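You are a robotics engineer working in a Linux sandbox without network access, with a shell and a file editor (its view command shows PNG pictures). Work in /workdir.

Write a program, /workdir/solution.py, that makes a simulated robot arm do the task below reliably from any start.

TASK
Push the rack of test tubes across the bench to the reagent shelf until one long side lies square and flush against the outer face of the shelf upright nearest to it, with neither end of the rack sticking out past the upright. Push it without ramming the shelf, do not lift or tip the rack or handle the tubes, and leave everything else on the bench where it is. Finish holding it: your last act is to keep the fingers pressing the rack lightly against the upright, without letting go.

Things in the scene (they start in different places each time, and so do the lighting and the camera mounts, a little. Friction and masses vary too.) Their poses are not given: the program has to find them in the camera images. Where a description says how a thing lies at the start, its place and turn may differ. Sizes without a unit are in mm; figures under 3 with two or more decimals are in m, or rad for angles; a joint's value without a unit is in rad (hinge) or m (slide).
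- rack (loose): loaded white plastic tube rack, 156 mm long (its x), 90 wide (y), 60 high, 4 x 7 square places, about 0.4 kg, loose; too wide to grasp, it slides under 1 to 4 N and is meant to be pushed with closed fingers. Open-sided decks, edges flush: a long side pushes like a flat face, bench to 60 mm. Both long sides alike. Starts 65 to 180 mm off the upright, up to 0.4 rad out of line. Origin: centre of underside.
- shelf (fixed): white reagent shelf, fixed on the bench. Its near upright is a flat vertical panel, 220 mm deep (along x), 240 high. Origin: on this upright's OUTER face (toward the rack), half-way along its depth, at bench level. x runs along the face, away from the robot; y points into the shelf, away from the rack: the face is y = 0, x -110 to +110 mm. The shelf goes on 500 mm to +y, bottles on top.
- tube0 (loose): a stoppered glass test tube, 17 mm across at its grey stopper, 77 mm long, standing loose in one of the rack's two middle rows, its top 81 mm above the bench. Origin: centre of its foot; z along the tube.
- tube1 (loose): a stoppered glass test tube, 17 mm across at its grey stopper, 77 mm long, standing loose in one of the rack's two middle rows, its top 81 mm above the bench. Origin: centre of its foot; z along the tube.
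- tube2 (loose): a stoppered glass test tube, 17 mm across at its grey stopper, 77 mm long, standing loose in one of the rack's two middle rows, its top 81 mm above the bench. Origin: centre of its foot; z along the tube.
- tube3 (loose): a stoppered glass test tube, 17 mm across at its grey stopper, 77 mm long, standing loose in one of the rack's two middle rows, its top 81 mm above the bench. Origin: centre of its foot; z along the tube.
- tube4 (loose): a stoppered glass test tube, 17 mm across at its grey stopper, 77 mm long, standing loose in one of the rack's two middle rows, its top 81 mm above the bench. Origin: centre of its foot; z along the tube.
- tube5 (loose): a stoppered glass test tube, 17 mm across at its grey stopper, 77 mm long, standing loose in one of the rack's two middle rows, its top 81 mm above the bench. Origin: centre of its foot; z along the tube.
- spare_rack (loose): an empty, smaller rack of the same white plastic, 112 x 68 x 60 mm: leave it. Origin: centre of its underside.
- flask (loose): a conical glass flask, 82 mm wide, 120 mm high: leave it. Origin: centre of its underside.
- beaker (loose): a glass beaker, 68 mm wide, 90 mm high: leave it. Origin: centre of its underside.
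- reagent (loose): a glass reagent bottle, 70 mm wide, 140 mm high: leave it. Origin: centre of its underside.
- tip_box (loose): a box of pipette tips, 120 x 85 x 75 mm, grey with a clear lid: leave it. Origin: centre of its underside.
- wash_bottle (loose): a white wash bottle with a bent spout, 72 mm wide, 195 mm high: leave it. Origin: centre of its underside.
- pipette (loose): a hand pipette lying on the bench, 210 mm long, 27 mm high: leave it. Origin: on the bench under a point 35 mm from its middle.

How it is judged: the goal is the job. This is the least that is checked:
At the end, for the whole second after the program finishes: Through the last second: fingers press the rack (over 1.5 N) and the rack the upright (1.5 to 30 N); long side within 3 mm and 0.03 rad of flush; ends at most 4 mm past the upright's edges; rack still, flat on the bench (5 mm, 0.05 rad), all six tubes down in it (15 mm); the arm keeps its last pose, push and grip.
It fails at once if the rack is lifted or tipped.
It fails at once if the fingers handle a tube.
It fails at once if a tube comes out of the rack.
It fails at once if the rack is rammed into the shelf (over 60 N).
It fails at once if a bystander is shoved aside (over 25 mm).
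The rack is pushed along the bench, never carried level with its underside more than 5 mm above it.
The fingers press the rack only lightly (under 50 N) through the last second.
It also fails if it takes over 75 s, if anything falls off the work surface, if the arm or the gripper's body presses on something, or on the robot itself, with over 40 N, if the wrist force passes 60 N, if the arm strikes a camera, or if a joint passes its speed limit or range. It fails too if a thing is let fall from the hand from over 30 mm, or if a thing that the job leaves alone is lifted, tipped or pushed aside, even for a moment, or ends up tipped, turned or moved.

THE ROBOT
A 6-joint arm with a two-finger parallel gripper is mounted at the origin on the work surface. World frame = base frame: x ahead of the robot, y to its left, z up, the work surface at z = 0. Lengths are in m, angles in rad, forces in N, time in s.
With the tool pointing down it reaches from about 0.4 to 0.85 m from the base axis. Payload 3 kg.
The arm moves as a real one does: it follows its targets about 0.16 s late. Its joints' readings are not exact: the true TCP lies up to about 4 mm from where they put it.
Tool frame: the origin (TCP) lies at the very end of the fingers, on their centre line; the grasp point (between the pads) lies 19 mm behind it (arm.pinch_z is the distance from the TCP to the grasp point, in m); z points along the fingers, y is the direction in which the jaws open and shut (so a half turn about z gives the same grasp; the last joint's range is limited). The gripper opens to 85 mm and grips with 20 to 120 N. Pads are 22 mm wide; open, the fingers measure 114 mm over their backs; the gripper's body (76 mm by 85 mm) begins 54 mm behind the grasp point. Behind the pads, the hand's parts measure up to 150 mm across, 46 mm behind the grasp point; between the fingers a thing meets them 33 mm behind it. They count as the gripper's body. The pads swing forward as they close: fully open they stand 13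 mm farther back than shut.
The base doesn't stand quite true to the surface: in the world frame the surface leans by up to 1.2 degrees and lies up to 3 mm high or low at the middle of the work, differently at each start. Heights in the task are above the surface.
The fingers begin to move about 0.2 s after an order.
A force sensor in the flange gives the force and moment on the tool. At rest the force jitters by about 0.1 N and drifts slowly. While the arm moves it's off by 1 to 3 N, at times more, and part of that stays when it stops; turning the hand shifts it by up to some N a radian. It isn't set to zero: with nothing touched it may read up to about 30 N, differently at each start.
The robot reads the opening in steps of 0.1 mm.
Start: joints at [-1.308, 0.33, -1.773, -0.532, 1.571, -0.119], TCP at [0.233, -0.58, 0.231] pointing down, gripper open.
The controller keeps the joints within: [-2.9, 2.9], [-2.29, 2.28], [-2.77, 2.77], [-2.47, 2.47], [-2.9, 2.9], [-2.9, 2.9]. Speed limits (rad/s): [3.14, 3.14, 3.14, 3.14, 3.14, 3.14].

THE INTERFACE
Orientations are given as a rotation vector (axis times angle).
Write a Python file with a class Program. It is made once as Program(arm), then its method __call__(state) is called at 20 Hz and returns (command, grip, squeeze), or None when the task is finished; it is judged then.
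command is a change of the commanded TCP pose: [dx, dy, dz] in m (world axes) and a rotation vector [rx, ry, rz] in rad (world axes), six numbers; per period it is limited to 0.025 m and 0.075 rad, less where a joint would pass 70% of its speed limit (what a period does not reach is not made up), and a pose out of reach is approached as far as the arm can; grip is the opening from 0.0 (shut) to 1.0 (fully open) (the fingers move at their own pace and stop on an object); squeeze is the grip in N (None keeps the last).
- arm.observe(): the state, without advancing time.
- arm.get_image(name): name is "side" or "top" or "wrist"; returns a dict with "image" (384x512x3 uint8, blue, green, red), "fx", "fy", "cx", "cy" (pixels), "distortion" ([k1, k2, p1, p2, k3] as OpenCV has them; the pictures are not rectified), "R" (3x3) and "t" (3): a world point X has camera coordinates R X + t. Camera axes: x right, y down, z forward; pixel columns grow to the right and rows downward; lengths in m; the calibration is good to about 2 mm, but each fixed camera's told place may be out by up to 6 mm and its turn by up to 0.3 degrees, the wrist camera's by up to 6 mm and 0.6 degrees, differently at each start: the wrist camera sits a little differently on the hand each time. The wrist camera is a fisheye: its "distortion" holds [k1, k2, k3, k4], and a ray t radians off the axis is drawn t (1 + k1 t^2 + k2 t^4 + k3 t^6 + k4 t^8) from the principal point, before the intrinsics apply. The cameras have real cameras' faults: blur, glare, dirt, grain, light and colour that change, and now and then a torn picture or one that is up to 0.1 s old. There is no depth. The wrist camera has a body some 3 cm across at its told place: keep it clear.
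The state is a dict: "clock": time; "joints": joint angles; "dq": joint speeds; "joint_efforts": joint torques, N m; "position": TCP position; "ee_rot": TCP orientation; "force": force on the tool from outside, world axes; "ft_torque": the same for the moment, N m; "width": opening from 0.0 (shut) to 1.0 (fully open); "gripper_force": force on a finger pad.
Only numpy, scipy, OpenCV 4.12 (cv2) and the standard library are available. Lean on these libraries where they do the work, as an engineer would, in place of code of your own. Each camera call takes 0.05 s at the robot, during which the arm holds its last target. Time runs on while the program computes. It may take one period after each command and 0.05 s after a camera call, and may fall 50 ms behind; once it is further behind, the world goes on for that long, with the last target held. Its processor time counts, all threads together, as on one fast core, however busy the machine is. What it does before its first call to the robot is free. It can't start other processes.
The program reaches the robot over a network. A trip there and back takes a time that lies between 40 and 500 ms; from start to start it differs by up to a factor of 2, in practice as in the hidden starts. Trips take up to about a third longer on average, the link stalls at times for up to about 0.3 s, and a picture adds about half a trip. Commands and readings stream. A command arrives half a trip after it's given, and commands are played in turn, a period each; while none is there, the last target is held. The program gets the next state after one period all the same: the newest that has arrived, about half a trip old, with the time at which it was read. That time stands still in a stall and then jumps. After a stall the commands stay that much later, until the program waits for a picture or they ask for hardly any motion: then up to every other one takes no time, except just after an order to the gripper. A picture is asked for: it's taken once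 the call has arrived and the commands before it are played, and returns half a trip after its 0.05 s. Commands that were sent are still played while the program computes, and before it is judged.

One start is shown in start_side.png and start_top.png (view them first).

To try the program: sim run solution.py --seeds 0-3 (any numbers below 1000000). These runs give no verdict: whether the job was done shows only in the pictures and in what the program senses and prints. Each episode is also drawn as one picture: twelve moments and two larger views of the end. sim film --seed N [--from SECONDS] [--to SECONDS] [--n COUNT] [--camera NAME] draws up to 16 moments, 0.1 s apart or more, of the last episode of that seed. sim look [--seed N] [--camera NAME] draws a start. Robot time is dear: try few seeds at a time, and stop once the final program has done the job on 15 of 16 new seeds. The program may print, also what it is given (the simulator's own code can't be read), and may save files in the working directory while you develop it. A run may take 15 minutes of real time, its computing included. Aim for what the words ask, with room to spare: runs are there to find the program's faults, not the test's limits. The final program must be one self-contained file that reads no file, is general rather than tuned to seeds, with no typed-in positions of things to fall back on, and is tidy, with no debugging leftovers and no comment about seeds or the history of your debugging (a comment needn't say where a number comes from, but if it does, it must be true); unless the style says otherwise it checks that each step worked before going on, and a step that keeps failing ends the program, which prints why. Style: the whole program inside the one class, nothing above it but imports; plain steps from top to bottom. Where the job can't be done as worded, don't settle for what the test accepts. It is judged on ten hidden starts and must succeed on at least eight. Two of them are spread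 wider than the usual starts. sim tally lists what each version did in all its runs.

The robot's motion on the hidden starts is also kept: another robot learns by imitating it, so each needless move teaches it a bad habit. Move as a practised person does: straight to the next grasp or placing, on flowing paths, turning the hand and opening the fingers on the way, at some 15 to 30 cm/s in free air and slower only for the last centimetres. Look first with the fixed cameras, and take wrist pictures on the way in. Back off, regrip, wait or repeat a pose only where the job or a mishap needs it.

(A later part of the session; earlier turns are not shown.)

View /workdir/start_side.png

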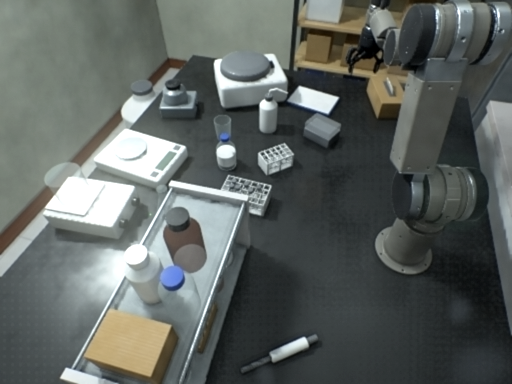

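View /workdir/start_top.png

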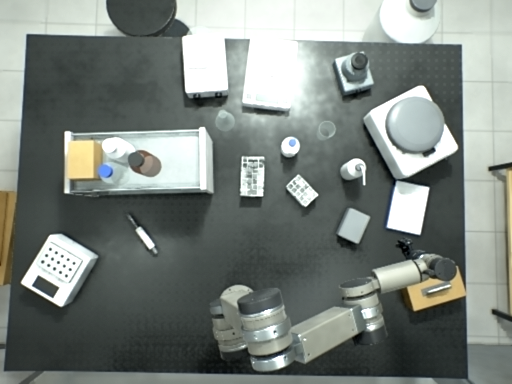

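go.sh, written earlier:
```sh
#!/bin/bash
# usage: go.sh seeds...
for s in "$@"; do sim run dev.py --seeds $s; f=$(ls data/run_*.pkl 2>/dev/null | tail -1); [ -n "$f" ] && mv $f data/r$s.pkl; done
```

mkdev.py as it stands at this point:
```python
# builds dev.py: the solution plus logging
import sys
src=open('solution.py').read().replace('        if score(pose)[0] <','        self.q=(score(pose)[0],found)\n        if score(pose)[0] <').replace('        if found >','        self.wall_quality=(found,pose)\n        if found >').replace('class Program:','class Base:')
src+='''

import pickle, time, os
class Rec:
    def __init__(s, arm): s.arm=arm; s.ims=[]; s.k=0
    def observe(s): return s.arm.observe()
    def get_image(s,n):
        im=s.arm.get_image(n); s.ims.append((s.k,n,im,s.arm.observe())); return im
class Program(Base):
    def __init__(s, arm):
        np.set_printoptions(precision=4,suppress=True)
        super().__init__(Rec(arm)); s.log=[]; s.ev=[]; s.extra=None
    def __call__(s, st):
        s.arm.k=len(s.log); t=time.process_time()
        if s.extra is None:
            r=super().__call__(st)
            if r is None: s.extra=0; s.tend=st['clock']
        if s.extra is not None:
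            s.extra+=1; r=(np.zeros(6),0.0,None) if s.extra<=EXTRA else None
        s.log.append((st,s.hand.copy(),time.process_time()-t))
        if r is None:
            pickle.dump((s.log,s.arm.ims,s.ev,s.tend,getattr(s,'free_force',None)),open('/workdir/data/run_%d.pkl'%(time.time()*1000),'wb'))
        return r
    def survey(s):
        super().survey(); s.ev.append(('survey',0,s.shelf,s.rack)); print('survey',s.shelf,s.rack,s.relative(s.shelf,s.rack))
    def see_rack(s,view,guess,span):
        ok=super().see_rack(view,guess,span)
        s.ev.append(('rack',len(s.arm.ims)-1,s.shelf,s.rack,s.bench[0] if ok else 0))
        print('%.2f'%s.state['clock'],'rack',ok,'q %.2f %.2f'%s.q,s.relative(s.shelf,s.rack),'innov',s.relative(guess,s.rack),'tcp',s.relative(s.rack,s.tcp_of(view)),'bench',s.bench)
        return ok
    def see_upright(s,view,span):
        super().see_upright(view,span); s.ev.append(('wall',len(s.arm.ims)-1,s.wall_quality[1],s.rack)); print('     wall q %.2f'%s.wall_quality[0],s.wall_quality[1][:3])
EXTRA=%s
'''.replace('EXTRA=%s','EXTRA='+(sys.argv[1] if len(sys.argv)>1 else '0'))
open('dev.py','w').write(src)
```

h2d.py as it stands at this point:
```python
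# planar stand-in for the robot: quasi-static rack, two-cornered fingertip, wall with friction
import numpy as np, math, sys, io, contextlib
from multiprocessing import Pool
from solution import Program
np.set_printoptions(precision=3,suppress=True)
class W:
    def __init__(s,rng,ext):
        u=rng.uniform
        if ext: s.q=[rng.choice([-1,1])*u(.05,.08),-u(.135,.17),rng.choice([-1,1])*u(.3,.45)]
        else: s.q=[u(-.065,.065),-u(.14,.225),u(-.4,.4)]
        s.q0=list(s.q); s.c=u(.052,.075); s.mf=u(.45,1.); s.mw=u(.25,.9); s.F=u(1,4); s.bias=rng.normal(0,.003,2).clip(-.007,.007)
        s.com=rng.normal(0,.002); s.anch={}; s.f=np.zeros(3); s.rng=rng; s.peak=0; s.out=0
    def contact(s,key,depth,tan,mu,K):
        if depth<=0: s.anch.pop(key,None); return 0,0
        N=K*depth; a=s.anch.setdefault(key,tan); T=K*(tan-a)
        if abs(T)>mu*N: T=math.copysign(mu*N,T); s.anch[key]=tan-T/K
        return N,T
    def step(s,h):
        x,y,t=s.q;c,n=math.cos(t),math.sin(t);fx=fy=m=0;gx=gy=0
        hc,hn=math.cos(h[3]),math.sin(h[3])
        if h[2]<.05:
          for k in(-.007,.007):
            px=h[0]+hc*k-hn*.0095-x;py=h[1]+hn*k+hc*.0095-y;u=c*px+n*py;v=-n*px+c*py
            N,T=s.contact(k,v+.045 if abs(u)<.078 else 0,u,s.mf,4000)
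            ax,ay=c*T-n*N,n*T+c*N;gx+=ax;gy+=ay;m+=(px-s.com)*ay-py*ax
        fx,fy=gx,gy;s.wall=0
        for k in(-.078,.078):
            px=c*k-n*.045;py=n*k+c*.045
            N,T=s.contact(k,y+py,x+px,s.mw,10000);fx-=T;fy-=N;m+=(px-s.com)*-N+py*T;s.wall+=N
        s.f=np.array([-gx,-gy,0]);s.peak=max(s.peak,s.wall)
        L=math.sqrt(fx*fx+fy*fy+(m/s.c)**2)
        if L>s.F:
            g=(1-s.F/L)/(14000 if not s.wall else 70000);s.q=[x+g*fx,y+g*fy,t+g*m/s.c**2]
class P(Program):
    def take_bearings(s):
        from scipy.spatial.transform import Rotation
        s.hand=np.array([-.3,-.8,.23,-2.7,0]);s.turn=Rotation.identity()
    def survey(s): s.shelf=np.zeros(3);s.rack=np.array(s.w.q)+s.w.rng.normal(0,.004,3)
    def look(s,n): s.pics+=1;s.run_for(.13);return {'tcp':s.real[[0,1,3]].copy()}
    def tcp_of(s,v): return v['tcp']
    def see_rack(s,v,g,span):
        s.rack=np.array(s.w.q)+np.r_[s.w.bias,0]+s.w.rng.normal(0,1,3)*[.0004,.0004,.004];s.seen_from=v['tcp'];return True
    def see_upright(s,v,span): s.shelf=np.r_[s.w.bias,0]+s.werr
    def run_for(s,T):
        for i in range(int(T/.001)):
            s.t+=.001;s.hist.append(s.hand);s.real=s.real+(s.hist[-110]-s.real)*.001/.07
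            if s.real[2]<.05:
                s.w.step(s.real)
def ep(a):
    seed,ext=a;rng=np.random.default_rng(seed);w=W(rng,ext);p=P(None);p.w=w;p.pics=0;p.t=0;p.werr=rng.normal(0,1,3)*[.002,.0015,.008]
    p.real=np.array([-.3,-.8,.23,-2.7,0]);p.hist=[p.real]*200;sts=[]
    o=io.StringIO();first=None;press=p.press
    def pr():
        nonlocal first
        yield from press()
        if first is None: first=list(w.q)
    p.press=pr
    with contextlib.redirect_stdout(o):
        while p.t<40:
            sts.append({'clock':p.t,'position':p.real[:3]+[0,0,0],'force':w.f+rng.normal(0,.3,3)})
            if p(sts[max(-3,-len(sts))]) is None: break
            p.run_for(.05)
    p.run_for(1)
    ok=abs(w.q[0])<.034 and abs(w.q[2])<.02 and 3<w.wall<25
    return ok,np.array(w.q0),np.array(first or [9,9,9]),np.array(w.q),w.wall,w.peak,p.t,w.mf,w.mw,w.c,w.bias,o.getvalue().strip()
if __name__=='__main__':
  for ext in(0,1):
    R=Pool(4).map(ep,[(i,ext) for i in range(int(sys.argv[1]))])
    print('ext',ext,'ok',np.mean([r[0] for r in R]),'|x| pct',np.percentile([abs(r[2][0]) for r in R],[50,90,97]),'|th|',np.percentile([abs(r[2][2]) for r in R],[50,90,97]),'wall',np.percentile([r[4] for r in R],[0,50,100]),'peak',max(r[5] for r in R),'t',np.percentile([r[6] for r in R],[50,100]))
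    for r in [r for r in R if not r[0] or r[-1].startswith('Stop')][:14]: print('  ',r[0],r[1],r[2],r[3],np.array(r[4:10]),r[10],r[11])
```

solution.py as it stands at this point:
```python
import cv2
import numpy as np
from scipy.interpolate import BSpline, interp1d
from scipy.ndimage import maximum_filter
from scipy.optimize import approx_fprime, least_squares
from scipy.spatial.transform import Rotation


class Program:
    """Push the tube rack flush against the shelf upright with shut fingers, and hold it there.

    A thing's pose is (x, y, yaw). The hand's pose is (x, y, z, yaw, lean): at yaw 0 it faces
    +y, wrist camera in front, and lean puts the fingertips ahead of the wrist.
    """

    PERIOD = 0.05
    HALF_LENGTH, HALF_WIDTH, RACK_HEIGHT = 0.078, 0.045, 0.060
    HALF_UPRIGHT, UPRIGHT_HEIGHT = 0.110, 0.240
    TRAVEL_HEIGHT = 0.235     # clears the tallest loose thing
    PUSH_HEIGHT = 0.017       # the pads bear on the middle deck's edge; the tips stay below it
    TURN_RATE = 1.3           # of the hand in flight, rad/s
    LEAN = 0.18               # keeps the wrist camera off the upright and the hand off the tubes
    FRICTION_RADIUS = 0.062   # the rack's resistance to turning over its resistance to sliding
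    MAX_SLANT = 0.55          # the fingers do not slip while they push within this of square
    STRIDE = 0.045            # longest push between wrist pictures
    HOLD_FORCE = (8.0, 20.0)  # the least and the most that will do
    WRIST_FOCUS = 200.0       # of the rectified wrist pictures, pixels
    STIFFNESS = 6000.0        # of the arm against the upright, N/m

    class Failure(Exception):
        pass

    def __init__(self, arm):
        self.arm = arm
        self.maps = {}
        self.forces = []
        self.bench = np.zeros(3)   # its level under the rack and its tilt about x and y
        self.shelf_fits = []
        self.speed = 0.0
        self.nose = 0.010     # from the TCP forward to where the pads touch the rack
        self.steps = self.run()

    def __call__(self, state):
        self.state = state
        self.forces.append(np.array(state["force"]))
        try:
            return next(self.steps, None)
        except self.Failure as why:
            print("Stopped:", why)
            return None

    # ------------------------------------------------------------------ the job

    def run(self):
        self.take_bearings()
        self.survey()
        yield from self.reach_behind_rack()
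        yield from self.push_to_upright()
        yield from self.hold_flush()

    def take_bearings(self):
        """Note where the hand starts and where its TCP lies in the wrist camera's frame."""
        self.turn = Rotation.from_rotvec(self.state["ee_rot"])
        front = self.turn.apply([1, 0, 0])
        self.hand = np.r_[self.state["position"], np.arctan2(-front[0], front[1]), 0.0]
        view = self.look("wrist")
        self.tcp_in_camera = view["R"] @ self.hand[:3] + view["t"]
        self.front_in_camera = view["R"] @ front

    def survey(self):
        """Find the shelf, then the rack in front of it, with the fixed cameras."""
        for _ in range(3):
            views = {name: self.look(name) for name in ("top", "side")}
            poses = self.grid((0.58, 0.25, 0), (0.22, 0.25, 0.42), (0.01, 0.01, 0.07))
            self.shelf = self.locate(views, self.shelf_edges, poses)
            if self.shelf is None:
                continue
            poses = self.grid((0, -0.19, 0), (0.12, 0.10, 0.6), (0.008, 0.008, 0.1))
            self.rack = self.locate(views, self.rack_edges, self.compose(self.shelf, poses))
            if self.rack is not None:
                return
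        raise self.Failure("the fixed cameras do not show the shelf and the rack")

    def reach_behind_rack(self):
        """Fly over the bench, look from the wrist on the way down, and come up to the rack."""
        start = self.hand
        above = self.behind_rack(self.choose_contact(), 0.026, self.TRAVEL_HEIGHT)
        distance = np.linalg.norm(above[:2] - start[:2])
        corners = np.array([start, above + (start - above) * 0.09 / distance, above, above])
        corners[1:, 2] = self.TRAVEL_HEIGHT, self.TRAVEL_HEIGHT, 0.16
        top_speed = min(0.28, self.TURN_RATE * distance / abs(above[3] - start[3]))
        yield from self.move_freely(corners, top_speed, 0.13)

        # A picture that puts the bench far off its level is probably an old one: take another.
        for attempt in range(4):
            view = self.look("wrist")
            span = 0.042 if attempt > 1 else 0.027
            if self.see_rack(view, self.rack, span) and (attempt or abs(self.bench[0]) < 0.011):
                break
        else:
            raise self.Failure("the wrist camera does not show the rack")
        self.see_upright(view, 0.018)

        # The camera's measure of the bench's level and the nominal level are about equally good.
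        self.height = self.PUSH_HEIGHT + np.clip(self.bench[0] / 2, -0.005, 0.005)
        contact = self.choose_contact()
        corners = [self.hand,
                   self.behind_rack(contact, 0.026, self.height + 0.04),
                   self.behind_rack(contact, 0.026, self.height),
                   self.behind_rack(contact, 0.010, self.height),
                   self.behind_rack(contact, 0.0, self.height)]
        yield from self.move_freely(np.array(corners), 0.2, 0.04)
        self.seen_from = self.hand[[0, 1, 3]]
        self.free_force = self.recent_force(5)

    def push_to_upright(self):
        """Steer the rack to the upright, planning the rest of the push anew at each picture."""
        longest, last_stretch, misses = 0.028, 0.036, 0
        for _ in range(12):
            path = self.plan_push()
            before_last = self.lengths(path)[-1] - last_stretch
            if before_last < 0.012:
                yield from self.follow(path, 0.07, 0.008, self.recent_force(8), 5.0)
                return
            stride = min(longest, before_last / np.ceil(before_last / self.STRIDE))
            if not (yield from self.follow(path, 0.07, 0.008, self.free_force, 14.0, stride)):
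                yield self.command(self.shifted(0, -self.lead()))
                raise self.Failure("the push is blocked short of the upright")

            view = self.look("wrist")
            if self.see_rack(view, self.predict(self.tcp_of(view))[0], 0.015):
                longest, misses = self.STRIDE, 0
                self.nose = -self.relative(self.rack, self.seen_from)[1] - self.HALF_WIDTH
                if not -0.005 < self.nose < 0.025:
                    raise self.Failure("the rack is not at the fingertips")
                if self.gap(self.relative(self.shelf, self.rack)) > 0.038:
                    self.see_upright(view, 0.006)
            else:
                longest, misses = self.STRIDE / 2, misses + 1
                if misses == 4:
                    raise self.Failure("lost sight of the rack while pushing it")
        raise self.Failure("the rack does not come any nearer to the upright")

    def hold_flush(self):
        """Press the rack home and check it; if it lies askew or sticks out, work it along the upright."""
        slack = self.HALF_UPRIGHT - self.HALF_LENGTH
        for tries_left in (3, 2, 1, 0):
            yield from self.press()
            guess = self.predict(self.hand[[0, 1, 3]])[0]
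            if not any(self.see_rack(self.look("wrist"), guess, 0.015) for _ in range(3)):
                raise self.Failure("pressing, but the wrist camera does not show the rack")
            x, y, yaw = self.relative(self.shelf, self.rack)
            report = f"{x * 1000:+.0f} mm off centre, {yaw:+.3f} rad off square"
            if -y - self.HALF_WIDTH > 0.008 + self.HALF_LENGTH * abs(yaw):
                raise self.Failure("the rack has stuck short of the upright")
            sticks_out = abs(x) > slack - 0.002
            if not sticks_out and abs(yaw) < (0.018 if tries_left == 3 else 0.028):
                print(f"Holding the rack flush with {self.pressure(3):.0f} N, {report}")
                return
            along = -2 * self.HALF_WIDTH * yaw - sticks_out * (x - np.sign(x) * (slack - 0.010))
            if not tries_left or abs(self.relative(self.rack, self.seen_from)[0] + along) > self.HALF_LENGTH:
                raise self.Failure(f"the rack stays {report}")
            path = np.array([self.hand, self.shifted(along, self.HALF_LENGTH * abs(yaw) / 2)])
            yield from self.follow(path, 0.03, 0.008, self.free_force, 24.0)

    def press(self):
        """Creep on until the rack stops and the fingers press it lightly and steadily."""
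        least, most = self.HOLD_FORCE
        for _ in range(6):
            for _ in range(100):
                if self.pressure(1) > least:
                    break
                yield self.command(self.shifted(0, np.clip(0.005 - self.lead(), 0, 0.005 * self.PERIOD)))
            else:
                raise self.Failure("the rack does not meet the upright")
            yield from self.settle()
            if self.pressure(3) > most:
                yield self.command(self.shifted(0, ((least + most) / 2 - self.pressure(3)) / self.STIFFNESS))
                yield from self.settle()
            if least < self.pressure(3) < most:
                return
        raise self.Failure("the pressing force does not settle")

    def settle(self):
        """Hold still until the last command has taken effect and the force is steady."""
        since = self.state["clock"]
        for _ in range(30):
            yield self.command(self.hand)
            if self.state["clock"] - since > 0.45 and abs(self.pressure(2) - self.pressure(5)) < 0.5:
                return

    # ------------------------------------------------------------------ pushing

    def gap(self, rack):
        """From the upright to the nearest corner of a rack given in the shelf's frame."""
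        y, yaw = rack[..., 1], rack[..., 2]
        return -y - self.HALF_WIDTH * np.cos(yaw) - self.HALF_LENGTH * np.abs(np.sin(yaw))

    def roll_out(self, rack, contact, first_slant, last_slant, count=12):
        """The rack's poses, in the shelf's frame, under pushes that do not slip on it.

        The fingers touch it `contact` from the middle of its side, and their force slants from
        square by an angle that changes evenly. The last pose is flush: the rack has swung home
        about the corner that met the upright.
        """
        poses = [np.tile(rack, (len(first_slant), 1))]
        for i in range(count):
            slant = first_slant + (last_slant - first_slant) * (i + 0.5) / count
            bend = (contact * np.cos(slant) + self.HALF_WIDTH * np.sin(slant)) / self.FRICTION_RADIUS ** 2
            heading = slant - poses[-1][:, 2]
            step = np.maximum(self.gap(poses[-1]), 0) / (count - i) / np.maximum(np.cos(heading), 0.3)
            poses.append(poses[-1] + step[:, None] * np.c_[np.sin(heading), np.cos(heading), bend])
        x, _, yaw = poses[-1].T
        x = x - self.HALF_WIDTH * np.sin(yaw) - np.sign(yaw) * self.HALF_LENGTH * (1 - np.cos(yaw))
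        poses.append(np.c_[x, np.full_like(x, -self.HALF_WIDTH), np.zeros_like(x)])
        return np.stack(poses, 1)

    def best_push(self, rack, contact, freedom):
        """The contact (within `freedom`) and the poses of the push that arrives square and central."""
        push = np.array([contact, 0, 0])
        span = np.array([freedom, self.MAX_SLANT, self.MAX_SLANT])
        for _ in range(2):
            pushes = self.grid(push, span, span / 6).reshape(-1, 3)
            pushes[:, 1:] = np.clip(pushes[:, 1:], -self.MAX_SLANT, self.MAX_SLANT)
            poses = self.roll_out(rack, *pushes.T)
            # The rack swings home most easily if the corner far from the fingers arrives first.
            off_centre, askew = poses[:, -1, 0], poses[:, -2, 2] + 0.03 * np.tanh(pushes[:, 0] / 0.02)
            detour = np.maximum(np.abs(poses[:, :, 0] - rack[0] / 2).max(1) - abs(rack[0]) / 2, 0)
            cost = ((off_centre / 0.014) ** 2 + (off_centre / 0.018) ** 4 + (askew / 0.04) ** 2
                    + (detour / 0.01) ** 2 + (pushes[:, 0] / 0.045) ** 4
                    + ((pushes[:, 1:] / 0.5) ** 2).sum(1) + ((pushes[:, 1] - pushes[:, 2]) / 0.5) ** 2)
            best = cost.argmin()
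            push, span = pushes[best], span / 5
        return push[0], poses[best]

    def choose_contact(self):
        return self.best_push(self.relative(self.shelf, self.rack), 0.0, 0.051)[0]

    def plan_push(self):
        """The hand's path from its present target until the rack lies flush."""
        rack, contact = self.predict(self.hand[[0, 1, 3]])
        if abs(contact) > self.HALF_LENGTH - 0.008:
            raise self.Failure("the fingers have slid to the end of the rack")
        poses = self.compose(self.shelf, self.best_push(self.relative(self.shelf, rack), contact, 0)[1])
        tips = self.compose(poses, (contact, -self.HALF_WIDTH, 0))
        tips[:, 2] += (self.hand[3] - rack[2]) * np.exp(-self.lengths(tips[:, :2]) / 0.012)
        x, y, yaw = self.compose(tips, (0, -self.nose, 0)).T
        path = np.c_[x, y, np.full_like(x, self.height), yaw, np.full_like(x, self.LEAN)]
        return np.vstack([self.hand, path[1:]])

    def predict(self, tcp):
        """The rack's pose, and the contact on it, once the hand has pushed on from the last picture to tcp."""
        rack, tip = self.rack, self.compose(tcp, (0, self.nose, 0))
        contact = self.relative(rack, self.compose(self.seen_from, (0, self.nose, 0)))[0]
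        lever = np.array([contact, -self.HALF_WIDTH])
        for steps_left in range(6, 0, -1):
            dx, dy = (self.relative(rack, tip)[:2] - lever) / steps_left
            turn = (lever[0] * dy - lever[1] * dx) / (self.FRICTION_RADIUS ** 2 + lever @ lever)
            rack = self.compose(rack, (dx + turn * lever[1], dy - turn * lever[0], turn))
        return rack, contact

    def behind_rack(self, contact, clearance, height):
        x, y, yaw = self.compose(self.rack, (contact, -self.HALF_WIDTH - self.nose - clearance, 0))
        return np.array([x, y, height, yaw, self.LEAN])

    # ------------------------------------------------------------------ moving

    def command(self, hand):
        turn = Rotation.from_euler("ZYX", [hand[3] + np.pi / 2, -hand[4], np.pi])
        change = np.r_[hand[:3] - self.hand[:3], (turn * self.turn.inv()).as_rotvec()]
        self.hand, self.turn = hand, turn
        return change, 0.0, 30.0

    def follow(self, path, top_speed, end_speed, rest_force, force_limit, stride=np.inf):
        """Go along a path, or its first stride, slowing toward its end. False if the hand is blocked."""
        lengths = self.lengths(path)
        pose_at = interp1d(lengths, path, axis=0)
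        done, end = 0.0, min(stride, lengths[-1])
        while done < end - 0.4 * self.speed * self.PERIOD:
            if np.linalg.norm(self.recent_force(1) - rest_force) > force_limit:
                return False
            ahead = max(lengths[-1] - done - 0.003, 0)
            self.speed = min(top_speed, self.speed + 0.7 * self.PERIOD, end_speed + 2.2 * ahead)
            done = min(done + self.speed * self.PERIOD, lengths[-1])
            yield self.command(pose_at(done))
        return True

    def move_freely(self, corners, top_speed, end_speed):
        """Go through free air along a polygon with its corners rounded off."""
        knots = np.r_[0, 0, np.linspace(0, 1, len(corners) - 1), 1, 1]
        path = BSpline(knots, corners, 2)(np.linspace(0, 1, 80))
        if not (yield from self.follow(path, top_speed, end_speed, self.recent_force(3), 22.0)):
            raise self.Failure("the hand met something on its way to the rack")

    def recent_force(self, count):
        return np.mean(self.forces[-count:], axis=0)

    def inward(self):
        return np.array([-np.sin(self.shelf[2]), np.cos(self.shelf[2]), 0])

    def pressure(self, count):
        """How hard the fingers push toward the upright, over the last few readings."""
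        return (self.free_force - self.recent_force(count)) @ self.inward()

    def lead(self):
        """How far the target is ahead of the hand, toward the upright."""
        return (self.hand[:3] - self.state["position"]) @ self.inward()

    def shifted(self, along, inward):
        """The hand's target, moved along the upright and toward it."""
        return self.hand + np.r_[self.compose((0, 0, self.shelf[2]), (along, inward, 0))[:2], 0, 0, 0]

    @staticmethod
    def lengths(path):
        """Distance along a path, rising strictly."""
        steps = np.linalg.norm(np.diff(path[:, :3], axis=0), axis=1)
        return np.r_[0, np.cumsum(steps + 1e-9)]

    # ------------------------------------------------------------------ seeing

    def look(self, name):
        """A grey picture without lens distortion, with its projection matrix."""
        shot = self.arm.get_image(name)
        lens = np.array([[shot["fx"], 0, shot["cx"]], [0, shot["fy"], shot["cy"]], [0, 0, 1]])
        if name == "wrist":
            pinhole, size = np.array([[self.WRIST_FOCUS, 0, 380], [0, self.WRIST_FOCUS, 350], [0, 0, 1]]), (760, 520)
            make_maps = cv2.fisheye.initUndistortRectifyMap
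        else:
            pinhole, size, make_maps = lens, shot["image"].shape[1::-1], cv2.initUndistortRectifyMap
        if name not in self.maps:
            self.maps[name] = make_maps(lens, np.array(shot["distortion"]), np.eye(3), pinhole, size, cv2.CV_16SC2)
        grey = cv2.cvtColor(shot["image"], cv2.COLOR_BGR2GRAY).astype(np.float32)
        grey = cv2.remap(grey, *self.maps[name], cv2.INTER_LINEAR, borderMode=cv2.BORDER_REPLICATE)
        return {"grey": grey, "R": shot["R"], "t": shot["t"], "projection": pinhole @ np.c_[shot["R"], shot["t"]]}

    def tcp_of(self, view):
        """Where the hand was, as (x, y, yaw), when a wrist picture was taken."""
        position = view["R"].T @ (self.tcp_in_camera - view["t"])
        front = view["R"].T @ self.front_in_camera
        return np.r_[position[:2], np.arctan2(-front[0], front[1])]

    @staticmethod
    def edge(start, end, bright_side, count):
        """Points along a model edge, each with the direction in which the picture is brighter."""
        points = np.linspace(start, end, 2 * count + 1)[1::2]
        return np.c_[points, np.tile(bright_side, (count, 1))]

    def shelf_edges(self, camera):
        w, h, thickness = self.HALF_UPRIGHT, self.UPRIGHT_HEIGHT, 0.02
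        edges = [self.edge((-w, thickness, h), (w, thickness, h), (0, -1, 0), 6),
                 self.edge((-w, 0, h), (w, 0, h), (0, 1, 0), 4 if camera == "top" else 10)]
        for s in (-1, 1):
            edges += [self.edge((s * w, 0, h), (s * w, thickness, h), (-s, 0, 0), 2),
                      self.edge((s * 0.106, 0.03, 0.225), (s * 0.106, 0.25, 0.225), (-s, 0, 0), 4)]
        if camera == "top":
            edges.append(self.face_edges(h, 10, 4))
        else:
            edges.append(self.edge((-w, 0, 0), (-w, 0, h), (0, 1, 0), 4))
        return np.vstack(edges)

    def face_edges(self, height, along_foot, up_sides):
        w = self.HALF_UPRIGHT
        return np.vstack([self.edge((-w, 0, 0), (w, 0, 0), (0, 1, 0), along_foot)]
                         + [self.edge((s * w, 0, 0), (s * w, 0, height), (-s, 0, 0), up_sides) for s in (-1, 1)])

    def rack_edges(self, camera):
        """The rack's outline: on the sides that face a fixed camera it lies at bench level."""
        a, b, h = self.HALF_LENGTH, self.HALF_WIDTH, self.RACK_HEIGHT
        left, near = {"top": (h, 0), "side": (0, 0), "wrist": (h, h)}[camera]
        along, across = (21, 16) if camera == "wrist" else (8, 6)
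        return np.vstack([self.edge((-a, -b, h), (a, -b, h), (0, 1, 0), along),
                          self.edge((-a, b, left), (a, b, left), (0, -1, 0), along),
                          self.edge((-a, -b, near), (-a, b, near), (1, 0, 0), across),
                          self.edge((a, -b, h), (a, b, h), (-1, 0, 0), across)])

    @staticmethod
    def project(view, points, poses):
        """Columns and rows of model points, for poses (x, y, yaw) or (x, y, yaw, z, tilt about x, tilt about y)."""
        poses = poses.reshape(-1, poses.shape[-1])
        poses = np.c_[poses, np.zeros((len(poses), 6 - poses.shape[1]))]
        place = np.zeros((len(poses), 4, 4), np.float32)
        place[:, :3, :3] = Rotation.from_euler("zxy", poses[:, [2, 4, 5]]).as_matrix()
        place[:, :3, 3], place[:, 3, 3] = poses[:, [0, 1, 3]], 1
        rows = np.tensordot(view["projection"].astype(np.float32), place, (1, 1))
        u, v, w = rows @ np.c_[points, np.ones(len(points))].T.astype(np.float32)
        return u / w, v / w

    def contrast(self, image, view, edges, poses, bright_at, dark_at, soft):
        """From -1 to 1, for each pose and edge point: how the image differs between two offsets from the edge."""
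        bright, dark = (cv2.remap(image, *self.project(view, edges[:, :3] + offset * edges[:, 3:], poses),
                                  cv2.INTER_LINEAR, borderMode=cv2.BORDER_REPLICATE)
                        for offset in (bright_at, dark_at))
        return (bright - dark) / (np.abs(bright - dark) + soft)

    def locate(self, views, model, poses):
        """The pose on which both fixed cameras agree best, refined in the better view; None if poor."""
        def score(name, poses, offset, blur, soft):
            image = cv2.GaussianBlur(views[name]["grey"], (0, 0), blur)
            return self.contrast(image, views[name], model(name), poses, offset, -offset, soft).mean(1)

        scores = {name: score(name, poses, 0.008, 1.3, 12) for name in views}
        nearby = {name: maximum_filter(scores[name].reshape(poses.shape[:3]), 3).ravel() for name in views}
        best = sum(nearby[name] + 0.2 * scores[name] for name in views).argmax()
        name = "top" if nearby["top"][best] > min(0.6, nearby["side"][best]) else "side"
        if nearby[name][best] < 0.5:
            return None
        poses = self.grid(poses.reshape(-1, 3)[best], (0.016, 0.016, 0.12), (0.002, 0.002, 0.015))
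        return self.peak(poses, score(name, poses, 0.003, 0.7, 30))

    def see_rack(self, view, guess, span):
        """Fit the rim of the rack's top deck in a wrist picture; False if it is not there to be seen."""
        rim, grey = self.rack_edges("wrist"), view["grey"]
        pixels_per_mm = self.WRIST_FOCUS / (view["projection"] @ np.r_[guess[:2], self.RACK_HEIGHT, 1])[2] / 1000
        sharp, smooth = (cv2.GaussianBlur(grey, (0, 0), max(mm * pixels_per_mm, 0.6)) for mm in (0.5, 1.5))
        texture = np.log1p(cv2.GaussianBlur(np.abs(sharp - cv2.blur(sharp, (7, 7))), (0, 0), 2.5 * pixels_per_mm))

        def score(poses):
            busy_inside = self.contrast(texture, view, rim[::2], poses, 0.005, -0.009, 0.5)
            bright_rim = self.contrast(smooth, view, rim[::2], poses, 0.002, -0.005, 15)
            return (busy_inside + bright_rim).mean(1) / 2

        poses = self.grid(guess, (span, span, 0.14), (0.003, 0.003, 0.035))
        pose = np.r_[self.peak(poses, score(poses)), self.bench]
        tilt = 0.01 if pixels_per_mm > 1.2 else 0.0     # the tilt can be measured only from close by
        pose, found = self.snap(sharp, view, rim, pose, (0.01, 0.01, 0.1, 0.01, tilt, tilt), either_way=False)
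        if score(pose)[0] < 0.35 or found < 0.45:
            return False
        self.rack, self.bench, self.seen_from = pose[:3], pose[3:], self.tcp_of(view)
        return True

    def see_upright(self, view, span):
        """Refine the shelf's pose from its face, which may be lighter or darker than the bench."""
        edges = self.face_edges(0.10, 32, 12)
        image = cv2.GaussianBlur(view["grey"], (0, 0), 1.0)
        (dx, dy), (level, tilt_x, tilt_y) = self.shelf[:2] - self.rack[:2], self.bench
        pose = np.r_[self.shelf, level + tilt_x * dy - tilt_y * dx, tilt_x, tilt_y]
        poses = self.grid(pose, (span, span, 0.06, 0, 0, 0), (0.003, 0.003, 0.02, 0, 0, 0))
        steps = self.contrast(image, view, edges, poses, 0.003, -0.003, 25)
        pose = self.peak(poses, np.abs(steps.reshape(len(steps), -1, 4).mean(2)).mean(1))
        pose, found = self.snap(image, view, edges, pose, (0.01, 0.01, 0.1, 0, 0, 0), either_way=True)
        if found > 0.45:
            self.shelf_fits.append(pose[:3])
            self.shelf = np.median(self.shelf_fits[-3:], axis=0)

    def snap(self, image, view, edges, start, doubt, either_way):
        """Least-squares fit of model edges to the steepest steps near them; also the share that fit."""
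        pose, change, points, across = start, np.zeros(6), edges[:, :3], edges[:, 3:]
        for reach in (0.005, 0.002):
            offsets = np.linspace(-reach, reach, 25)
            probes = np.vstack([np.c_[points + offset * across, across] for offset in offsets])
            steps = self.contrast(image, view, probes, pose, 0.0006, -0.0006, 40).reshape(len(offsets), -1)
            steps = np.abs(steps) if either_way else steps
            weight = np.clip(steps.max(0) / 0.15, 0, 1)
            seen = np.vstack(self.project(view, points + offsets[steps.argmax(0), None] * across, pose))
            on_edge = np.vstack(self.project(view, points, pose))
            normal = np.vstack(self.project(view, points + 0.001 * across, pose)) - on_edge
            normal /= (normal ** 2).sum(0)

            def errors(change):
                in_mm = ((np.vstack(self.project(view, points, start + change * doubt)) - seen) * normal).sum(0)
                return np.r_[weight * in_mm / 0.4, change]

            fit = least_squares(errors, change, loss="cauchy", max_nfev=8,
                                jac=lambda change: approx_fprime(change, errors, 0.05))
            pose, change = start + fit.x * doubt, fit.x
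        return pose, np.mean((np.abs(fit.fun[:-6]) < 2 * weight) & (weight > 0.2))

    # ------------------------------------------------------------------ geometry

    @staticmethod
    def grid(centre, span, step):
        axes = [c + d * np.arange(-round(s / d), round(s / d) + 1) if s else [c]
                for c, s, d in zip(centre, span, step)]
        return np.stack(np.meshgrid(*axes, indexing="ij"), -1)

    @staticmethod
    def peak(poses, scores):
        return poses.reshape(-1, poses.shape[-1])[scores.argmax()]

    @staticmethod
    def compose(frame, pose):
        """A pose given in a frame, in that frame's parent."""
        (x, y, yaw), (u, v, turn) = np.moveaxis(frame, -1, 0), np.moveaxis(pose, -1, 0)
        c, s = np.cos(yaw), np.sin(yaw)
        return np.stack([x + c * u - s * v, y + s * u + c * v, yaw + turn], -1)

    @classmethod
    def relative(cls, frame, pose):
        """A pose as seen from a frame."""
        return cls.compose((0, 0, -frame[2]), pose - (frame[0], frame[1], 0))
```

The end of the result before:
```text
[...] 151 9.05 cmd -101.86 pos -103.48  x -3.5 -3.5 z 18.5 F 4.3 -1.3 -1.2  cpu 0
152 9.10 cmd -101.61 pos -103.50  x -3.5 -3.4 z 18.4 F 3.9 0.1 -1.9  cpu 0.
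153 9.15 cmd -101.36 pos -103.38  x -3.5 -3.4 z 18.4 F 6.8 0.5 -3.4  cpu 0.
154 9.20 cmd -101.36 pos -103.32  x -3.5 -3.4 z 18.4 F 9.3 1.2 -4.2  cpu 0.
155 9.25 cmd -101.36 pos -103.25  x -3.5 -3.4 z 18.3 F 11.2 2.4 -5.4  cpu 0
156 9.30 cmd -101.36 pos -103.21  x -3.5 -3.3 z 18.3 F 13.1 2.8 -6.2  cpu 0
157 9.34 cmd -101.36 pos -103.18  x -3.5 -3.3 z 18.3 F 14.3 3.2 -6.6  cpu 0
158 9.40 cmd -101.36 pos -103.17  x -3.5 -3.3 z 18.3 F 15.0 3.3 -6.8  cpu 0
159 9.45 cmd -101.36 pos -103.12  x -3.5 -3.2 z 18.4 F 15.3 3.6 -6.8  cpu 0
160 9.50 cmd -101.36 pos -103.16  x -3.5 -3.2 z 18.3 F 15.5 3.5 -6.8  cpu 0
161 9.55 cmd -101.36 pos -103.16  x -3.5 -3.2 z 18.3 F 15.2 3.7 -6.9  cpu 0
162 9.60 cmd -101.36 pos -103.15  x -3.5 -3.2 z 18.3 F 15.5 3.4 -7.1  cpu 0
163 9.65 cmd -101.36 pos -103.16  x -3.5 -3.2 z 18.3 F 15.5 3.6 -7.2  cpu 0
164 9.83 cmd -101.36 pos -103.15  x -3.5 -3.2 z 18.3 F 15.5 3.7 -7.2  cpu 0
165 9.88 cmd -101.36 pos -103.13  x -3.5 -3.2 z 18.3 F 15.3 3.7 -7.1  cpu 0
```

```bash
cd /workdir; python3 - <<'E'
s=open('solution.py').read()
a=s.index("    def press("); b=s.index("    def settle(")
s=s[:a]+'''    def press(self):
        """Bring the rack's force on the upright up to a light, steady push, from below if possible."""
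        least, most = self.HOLD_FORCE
        for _ in range(8):
            if self.pressure(1) < self.TOUCH_FORCE:
                yield from self.creep(0.0035, self.TOUCH_FORCE)
            yield from self.settle()
            if least < self.pressure(3) < most:
                return
            if self.pressure(3) > most:
                yield from self.creep(-0.0025, most - 2)
            elif self.pressure(3) > self.TOUCH_FORCE:
                yield from self.creep(0.0018, least + 1)
        raise self.Failure("the pressing force does not settle")

    def creep(self, speed, force):
        """Move toward the upright (or back) until the pressure passes a force, never far ahead of the arm."""
        for _ in range(240):
            if (force - self.pressure(1)) * speed < 0:
                return
            yield self.command(self.shifted(0, min(speed * self.PERIOD, max(0.005 - self.lead(), 0))))
        raise self.Failure("the fingers do not feel the upright")

'''+s[b:]
s=s.replace("    HOLD_FORCE = (8.0, 20.0)  # the least and the most that will do\n","    TOUCH_FORCE = 2.5         # tells that the rack has met the upright\n    HOLD_FORCE = (6.0, 19.0)  # of the rack on the upright: the least and the most that will do\n")
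s=s.replace("    STIFFNESS = 6000.0        # of the arm against the upright, N/m\n","")
s=s.replace("""                yield from self.follow(path, 0.07, 0.008, self.recent_force(8), 5.0)
""","""                self.sliding_force = self.recent_force(8)
                yield from self.follow(path, 0.07, 0.004, self.sliding_force, 5.0)
""")
s=s.replace("self.follow(path, 0.07, 0.008, self.free_force, 14.0, stride)","self.follow(path, 0.07, 0.004, free_force, 14.0, stride)")
s=s.replace("        self.free_force = self.recent_force(5)\n","")
s=s.replace("        longest, last_stretch, misses =","        free_force = self.recent_force(5)\n        longest, last_stretch, misses =")
s=s.replace("0.03, 0.008, self.free_force, 24.0","0.02, 0.004, self.sliding_force, 24.0")
s=s.replace('''        """How hard the fingers push toward the upright, over the last few readings."""
        return (self.free_force''','''        """How much harder the fingers push than it takes to slide the rack, over the last few readings."""
        return (self.sliding_force''')
s=s.replace("ahead = max(lengths[-1] - done - 0.003, 0)","ahead = max(lengths[-1] - done - 0.001, 0)").replace("end_speed + 2.2 * ahead","end_speed + 2.4 * ahead")
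s=s.replace("self.see_rack(view, self.rack, span)","self.see_rack(view, self.rack, span, span)")
s=s.replace("self.predict(self.tcp_of(view))[0], 0.015)","self.predict(self.tcp_of(view))[0], 0.015, 0.009)")
s=s.replace("""            guess = self.predict(self.hand[[0, 1, 3]])[0]
            if not any(self.see_rack(self.look("wrist"), guess, 0.015) for _ in range(3)):
""","""            views = (self.look("wrist") for _ in range(3))
            if not any(self.see_rack(view, self.predict(self.tcp_of(view))[0], 0.015, 0.003) for view in views):
""")
s=s.replace("def see_rack(self, view, guess, span):","def see_rack(self, view, guess, span_along, span_across):")
s=s.replace("poses = self.grid(guess, (span, span, 0.14), (0.003, 0.003, 0.035))","poses = self.compose(guess, self.grid((0, 0, 0), (span_along, span_across, 0.14), (0.003, 0.003, 0.035)))")
s=s.replace("MAX_SLANT = 0.55 ","MAX_SLANT = 0.60 ")
open('solution.py','w').write(s)
d=open('mkdev.py').read()
d=d.replace("guess,span)","guess,*span)").replace("'free_force'","'sliding_force'")
d=d.replace("        if r is None:\n            pickle","        if r is None:\n            print('after hold %.1f'%s.pressure(3) if hasattr(s,'sliding_force') else '', 'F',s.recent_force(3)-getattr(s,'sliding_force',0)); s.arm.get_image('top'); s.arm.get_image('side')\n            pickle")
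open('mkdev.py','w').write(d)
E
sed -i 's/def see_rack(s,v,g,span)/def see_rack(s,v,g,*span)/; s/s.mf=u(.45,1.)/s.mf=u(.55,1.)/' h2d.py; OMP_NUM_THREADS=1 OPENBLAS_NUM_THREADS=1 python3 h2d.py 300 | cut -c1-200; python3 mkdev.py 20; ./go.sh 11 10 7
```

```text
ext 0 ok 0.99 |x| pct [0.006 0.015 0.021] |th| [0.002 0.006 0.022] wall [ 6.284  8.879 20.329] peak 22.767309685174098 t [ 9.75 12.26]
   False [ 0.024 -0.145 -0.224] [-0.002 -0.046  0.028] [-0.002 -0.046  0.028] [6.69  6.69  9.02  0.629 0.778 0.056] [ 0.002 -0.001] Holding the rack flush with 6 N, -3 mm off centre, +0.014 rad off sq
   False [ 0.004 -0.147  0.392] [-0.001 -0.046  0.031] [-0.001 -0.046  0.031] [8.866 9.741 8.15  0.815 0.828 0.067] [ 0.007 -0.006] Holding the rack flush with 8 N, +1 mm off centre, +0.016 rad off sq
   False [ 0.051 -0.155  0.317] [ 0.009 -0.047  0.031] [ 0.009 -0.047  0.031] [7.922 7.922 8.65  0.699 0.744 0.073] [ 0.003 -0.007] Holding the rack flush with 6 N, +7 mm off centre, +0.015 rad off sq
ext 1 ok 0.9633333333333334 |x| pct [0.013 0.03  0.036] |th| [0.003 0.021 0.041] wall [ 6.168  9.421 20.763] peak 22.760236781733944 t [ 9.75 15.29]
   False [-0.079 -0.14   0.442] [-0.036 -0.046 -0.022] [-0.034 -0.044  0.005] [14.731 14.731 14.79   0.74   0.788  0.059] [0.001 0.001] Stopped: the rack stays -35 mm off centre, +0.009 rad off square
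   True [ 0.078 -0.142 -0.327] [ 0.035 -0.048  0.053] [ 0.032 -0.044 -0.004] [11.764 11.764 14.64   0.654  0.686  0.06 ] [-0.     0.003] Stopped: the rack stays +31 mm off centre, -0.008 rad off squar
   False [-0.068 -0.16   0.313] [-0.015 -0.046 -0.021] [-0.015 -0.046 -0.021] [ 9.26   9.26  10.4    0.991  0.525  0.067] [-0.001  0.003] Holding the rack flush with 9 N, -16 mm off centre, -0.014 rad
   True [-0.07  -0.137  0.405] [-0.034 -0.045 -0.   ] [-0.034 -0.044  0.006] [13.71  13.71  14.74   0.753  0.887  0.059] [0.002 0.004] Stopped: the rack stays -36 mm off centre, +0.002 rad off square
   False [-0.08  -0.142  0.376] [-0.039 -0.046 -0.028] [-0.036 -0.044  0.006] [13.94  13.94  15.09   0.628  0.489  0.057] [0.004 0.007] Stopped: the rack stays -38 mm off centre, +0.026 rad off square
   False [ 0.074 -0.141  0.372] [ 0.009 -0.046  0.021] [ 0.009 -0.046  0.021] [6.863 6.863 8.95  0.635 0.6   0.062] [ 0.005 -0.003] Holding the rack flush with 6 N, +9 mm off centre, +0.004 rad off sq
   False [-0.08  -0.138  0.376] [-0.039 -0.045 -0.005] [-0.038 -0.044  0.004] [14.103 14.103 13.29   0.643  0.824  0.061] [0.005 0.002] Stopped: the rack stays -33 mm off centre, +0.007 rad off square
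   False [-0.064 -0.153  0.41 ] [-0.021 -0.046 -0.027] [-0.021 -0.046 -0.027] [8.957 8.957 9.7   0.584 0.52  0.063] [-0.001 -0.002] Holding the rack flush with 8 N, -24 mm off centre, -0.013 rad off s
   True [-0.069 -0.139  0.353] [-0.031 -0.045 -0.01 ] [-0.03  -0.044  0.004] [15.071 15.071 14.04   0.584  0.56   0.058] [0.002 0.007] Stopped: the rack stays -32 mm off centre, +0.003 rad off square
   False [-0.078 -0.145  0.332] [-0.041 -0.045 -0.   ] [-0.041 -0.044  0.006] [14.754 14.754 15.24   0.567  0.687  0.064] [ 0.002 -0.   ] Stopped: the rack stays -40 mm off centre, +0.000 rad off squa
   False [-0.065 -0.149  0.327] [-0.015 -0.046 -0.02 ] [-0.015 -0.046 -0.02 ] [6.545 6.545 9.75  0.901 0.761 0.054] [-0.003 -0.003] Holding the rack flush with 6 N, -12 mm off centre, -0.016 rad off s
   False [ 0.064 -0.15   0.361] [ 0.018 -0.046 -0.023] [ 0.018 -0.046 -0.023] [8.67  8.67  8.8   0.814 0.848 0.054] [-0.     0.002] Holding the rack flush with 8 N, +15 mm off centre, -0.017 rad off s
   False [ 0.065 -0.148  0.386] [-0.001 -0.046  0.023] [-0.001 -0.046  0.023] [8.473 8.473 8.4   0.657 0.785 0.066] [0.003 0.003] Holding the rack flush with 8 N, -1 mm off centre, -0.003 rad off squa
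   True [-0.07  -0.142  0.33 ] [-0.032 -0.045 -0.013] [-0.031 -0.044  0.004] [17.611 17.611 14.69   0.586  0.592  0.073] [-0.001  0.002] Stopped: the rack stays -30 mm off centre, -0.007 rad off squar
seed 11: ran (11.82 s, 0.37 s of it while the program computed)
  peaks (forces smoothed over 0.04 s; joint_speed as a share of its limit): {'wrist_N': 15.21, 'joint_speed': 0.36}
  printed:
    survey [ 0.512  0.332 -0.14 ] [ 0.4475  0.195  -0.44  ] [-0.0448 -0.1446 -0.3   ]
    3.76 rack True q 0.83 0.91 [-0.0317 -0.1499 -0.288 ] innov [ 0.0141 -0.0012  0.012 ] tcp [-0.0114 -0.0843 -0.0267] bench [-0.0067  0.      0.    ]
         wall q 0.79 [ 0.5208  0.326  -0.1278]
    5.51 rack True q 0.83 0.99 [-0.0398 -0.1363 -0.2703] innov [-0.0015 -0.0058 -0.0012] tcp [ 0.0033 -0.0492  0.0044] bench [-0.0088 -0.0113 -0.0238]
         wall q 0.79 [ 0.521   0.3276 -0.142 ]
    6.06 rack True q 0.83 1.00 [-0.0289 -0.1115 -0.1789] innov [-0.0008  0.0003  0.0091] tcp [ 0.0036 -0.0495 -0.0097] bench [-0.0089 -0.0113 -0.0209]
         wall q 0.98 [ 0.5215  0.3277 -0.1359]
    6.56 rack True q 0.82 0.99 [-0.0221 -0.089  -0.1152] innov [-0.0001 -0.      0.0025] tcp [ 0.0036 -0.0495 -0.0064] bench [-0.0088 -0.0106 -0.0217]
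    9.05 rack True q 0.64 0.82 [-0.0135 -0.0454  0.0027] innov [-0.0007 -0.0009  0.004 ] tcp [ 0.0041 -0.0487 -0.0019] bench [-0.0096 -0.0117 -0.02  ]
    Holding the rack flush with 11 N, -13 mm off centre, +0.003 rad off square
    after hold 11.0 F [ -5.3603 -10.359    8.9191]
seed 11 drawn, picture: /workdir/pics/film_24_11.png
1 run
seed 10: ran (14.47 s, 0.49 s of it while the program computed)
  peaks (forces smoothed over 0.04 s; joint_speed as a share of its limit): {'wrist_N': 14.11, 'joint_speed': 0.27}
  printed:
    survey [ 0.614  0.272 -0.125] [0.5943 0.0606 0.175 ] [ 0.0068 -0.2122  0.3   ]
    3.63 rack True q 0.85 0.92 [ 0.0035 -0.2232  0.3021] innov [-0.0064 -0.0096  0.0021] tcp [-0.0125 -0.0772 -0.0264] bench [-0.0017  0.      0.    ]
         wall q 0.80 [ 0.6069  0.2629 -0.107 ]
    5.46 rack True q 0.80 1.00 [ 0.0051 -0.2015  0.2608] innov [-0.0001 -0.0041 -0.003 ] tcp [-0.0134 -0.051   0.0003] bench [-0.0037  0.0081  0.0111]
         wall q 0.70 [ 0.6076  0.2636 -0.1007]
    6.25 rack True q 0.80 0.97 [ 0.0028 -0.1637  0.1876] innov [ 0.0007 -0.0005 -0.02  ] tcp [-0.0131 -0.0508  0.0179] bench [-0.0036  0.0071  0.0133]
         wall q 0.77 [ 0.6083  0.2641 -0.0981]
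    6.94 rack True q 0.80 0.97 [ 0.0027 -0.127   0.1231] innov [-0.     -0.0005 -0.014 ] tcp [-0.0124 -0.0505  0.0287] bench [-0.0033  0.0069  0.0151]
         wall q 0.80 [ 0.6089  0.2644 -0.0942]
    7.67 rack True q 0.79 0.97 [ 0.0062 -0.0887  0.0696] innov [ 0.0006 -0.0001 -0.0188] tcp [-0.0122 -0.0506  0.0205] bench [-0.0031  0.0074  0.0176]
         wall q 0.77 [ 0.613   0.2642 -0.093 ]
    11.56 rack True q 0.61 0.73 [ 0.0107 -0.0447  0.0001] innov [ 0.0003 -0.0009 -0.0036] tcp [-0.0125 -0.0498 -0.0008] bench [-0.0034  0.0025  0.019 ]
    Holding the rack flush with 10 N, +11 mm off centre, +0.000 rad off square
    after hold 10.0 F [  4.2069 -10.4319   7.8935]
seed 10 drawn, picture: /workdir/pics/film_25_10.png
1 run
seed 7: ran (11.74 s, 0.46 s of it while the program computed)
  peaks (forces smoothed over 0.04 s; joint_speed as a share of its limit): {'wrist_N': 10.43, 'joint_speed': 0.29}
  printed:
    survey [ 0.592  0.192 -0.095] [0.5598 0.0442 0.175 ] [-0.018  -0.1502  0.27  ]
    3.55 rack True q 0.86 0.92 [-0.0238 -0.1562  0.2869] innov [-0.0072 -0.0042  0.0169] tcp [-0.0204 -0.083  -0.041 ] bench [0.0057 0.     0.    ]
         wall q 0.75 [ 0.5883  0.1886 -0.0562]
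    5.36 rack True q 0.81 1.00 [-0.0259 -0.1423  0.2209] innov [-0.0008 -0.0016  0.0021] tcp [-0.0248 -0.0534 -0.0053] bench [ 0.0036  0.0035 -0.0036]
         wall q 0.70 [ 0.5875  0.1912 -0.0592]
    5.93 rack True q 0.82 1.00 [-0.0207 -0.1114  0.1349] innov [ 0.0001 -0.0002 -0.01  ] tcp [-0.0244 -0.0535  0.0078] bench [ 0.0041  0.0099 -0.0089]
         wall q 0.79 [ 0.5885  0.1903 -0.0655]
    6.46 rack True q 0.83 1.00 [-0.0188 -0.0938  0.0758] innov [-0.0006 -0.0004 -0.0019] tcp [-0.0235 -0.0532  0.0263] bench [ 0.0043  0.01   -0.0104]
         wall q 0.77 [ 0.589   0.1903 -0.067 ]
    8.88 rack True q 0.63 0.74 [-0.0018 -0.0459 -0.0024] innov [-0.0001 -0.0008 -0.0143] tcp [-0.023  -0.0527  0.0011] bench [ 0.0048  0.0052 -0.0128]
    Holding the rack flush with 8 N, -2 mm off centre, -0.002 rad off square
    after hold 8.2 F [ 2.1332 -8.3421 -4.5891]
seed 7 drawn, picture: /workdir/pics/film_26_7.png
1 run
```

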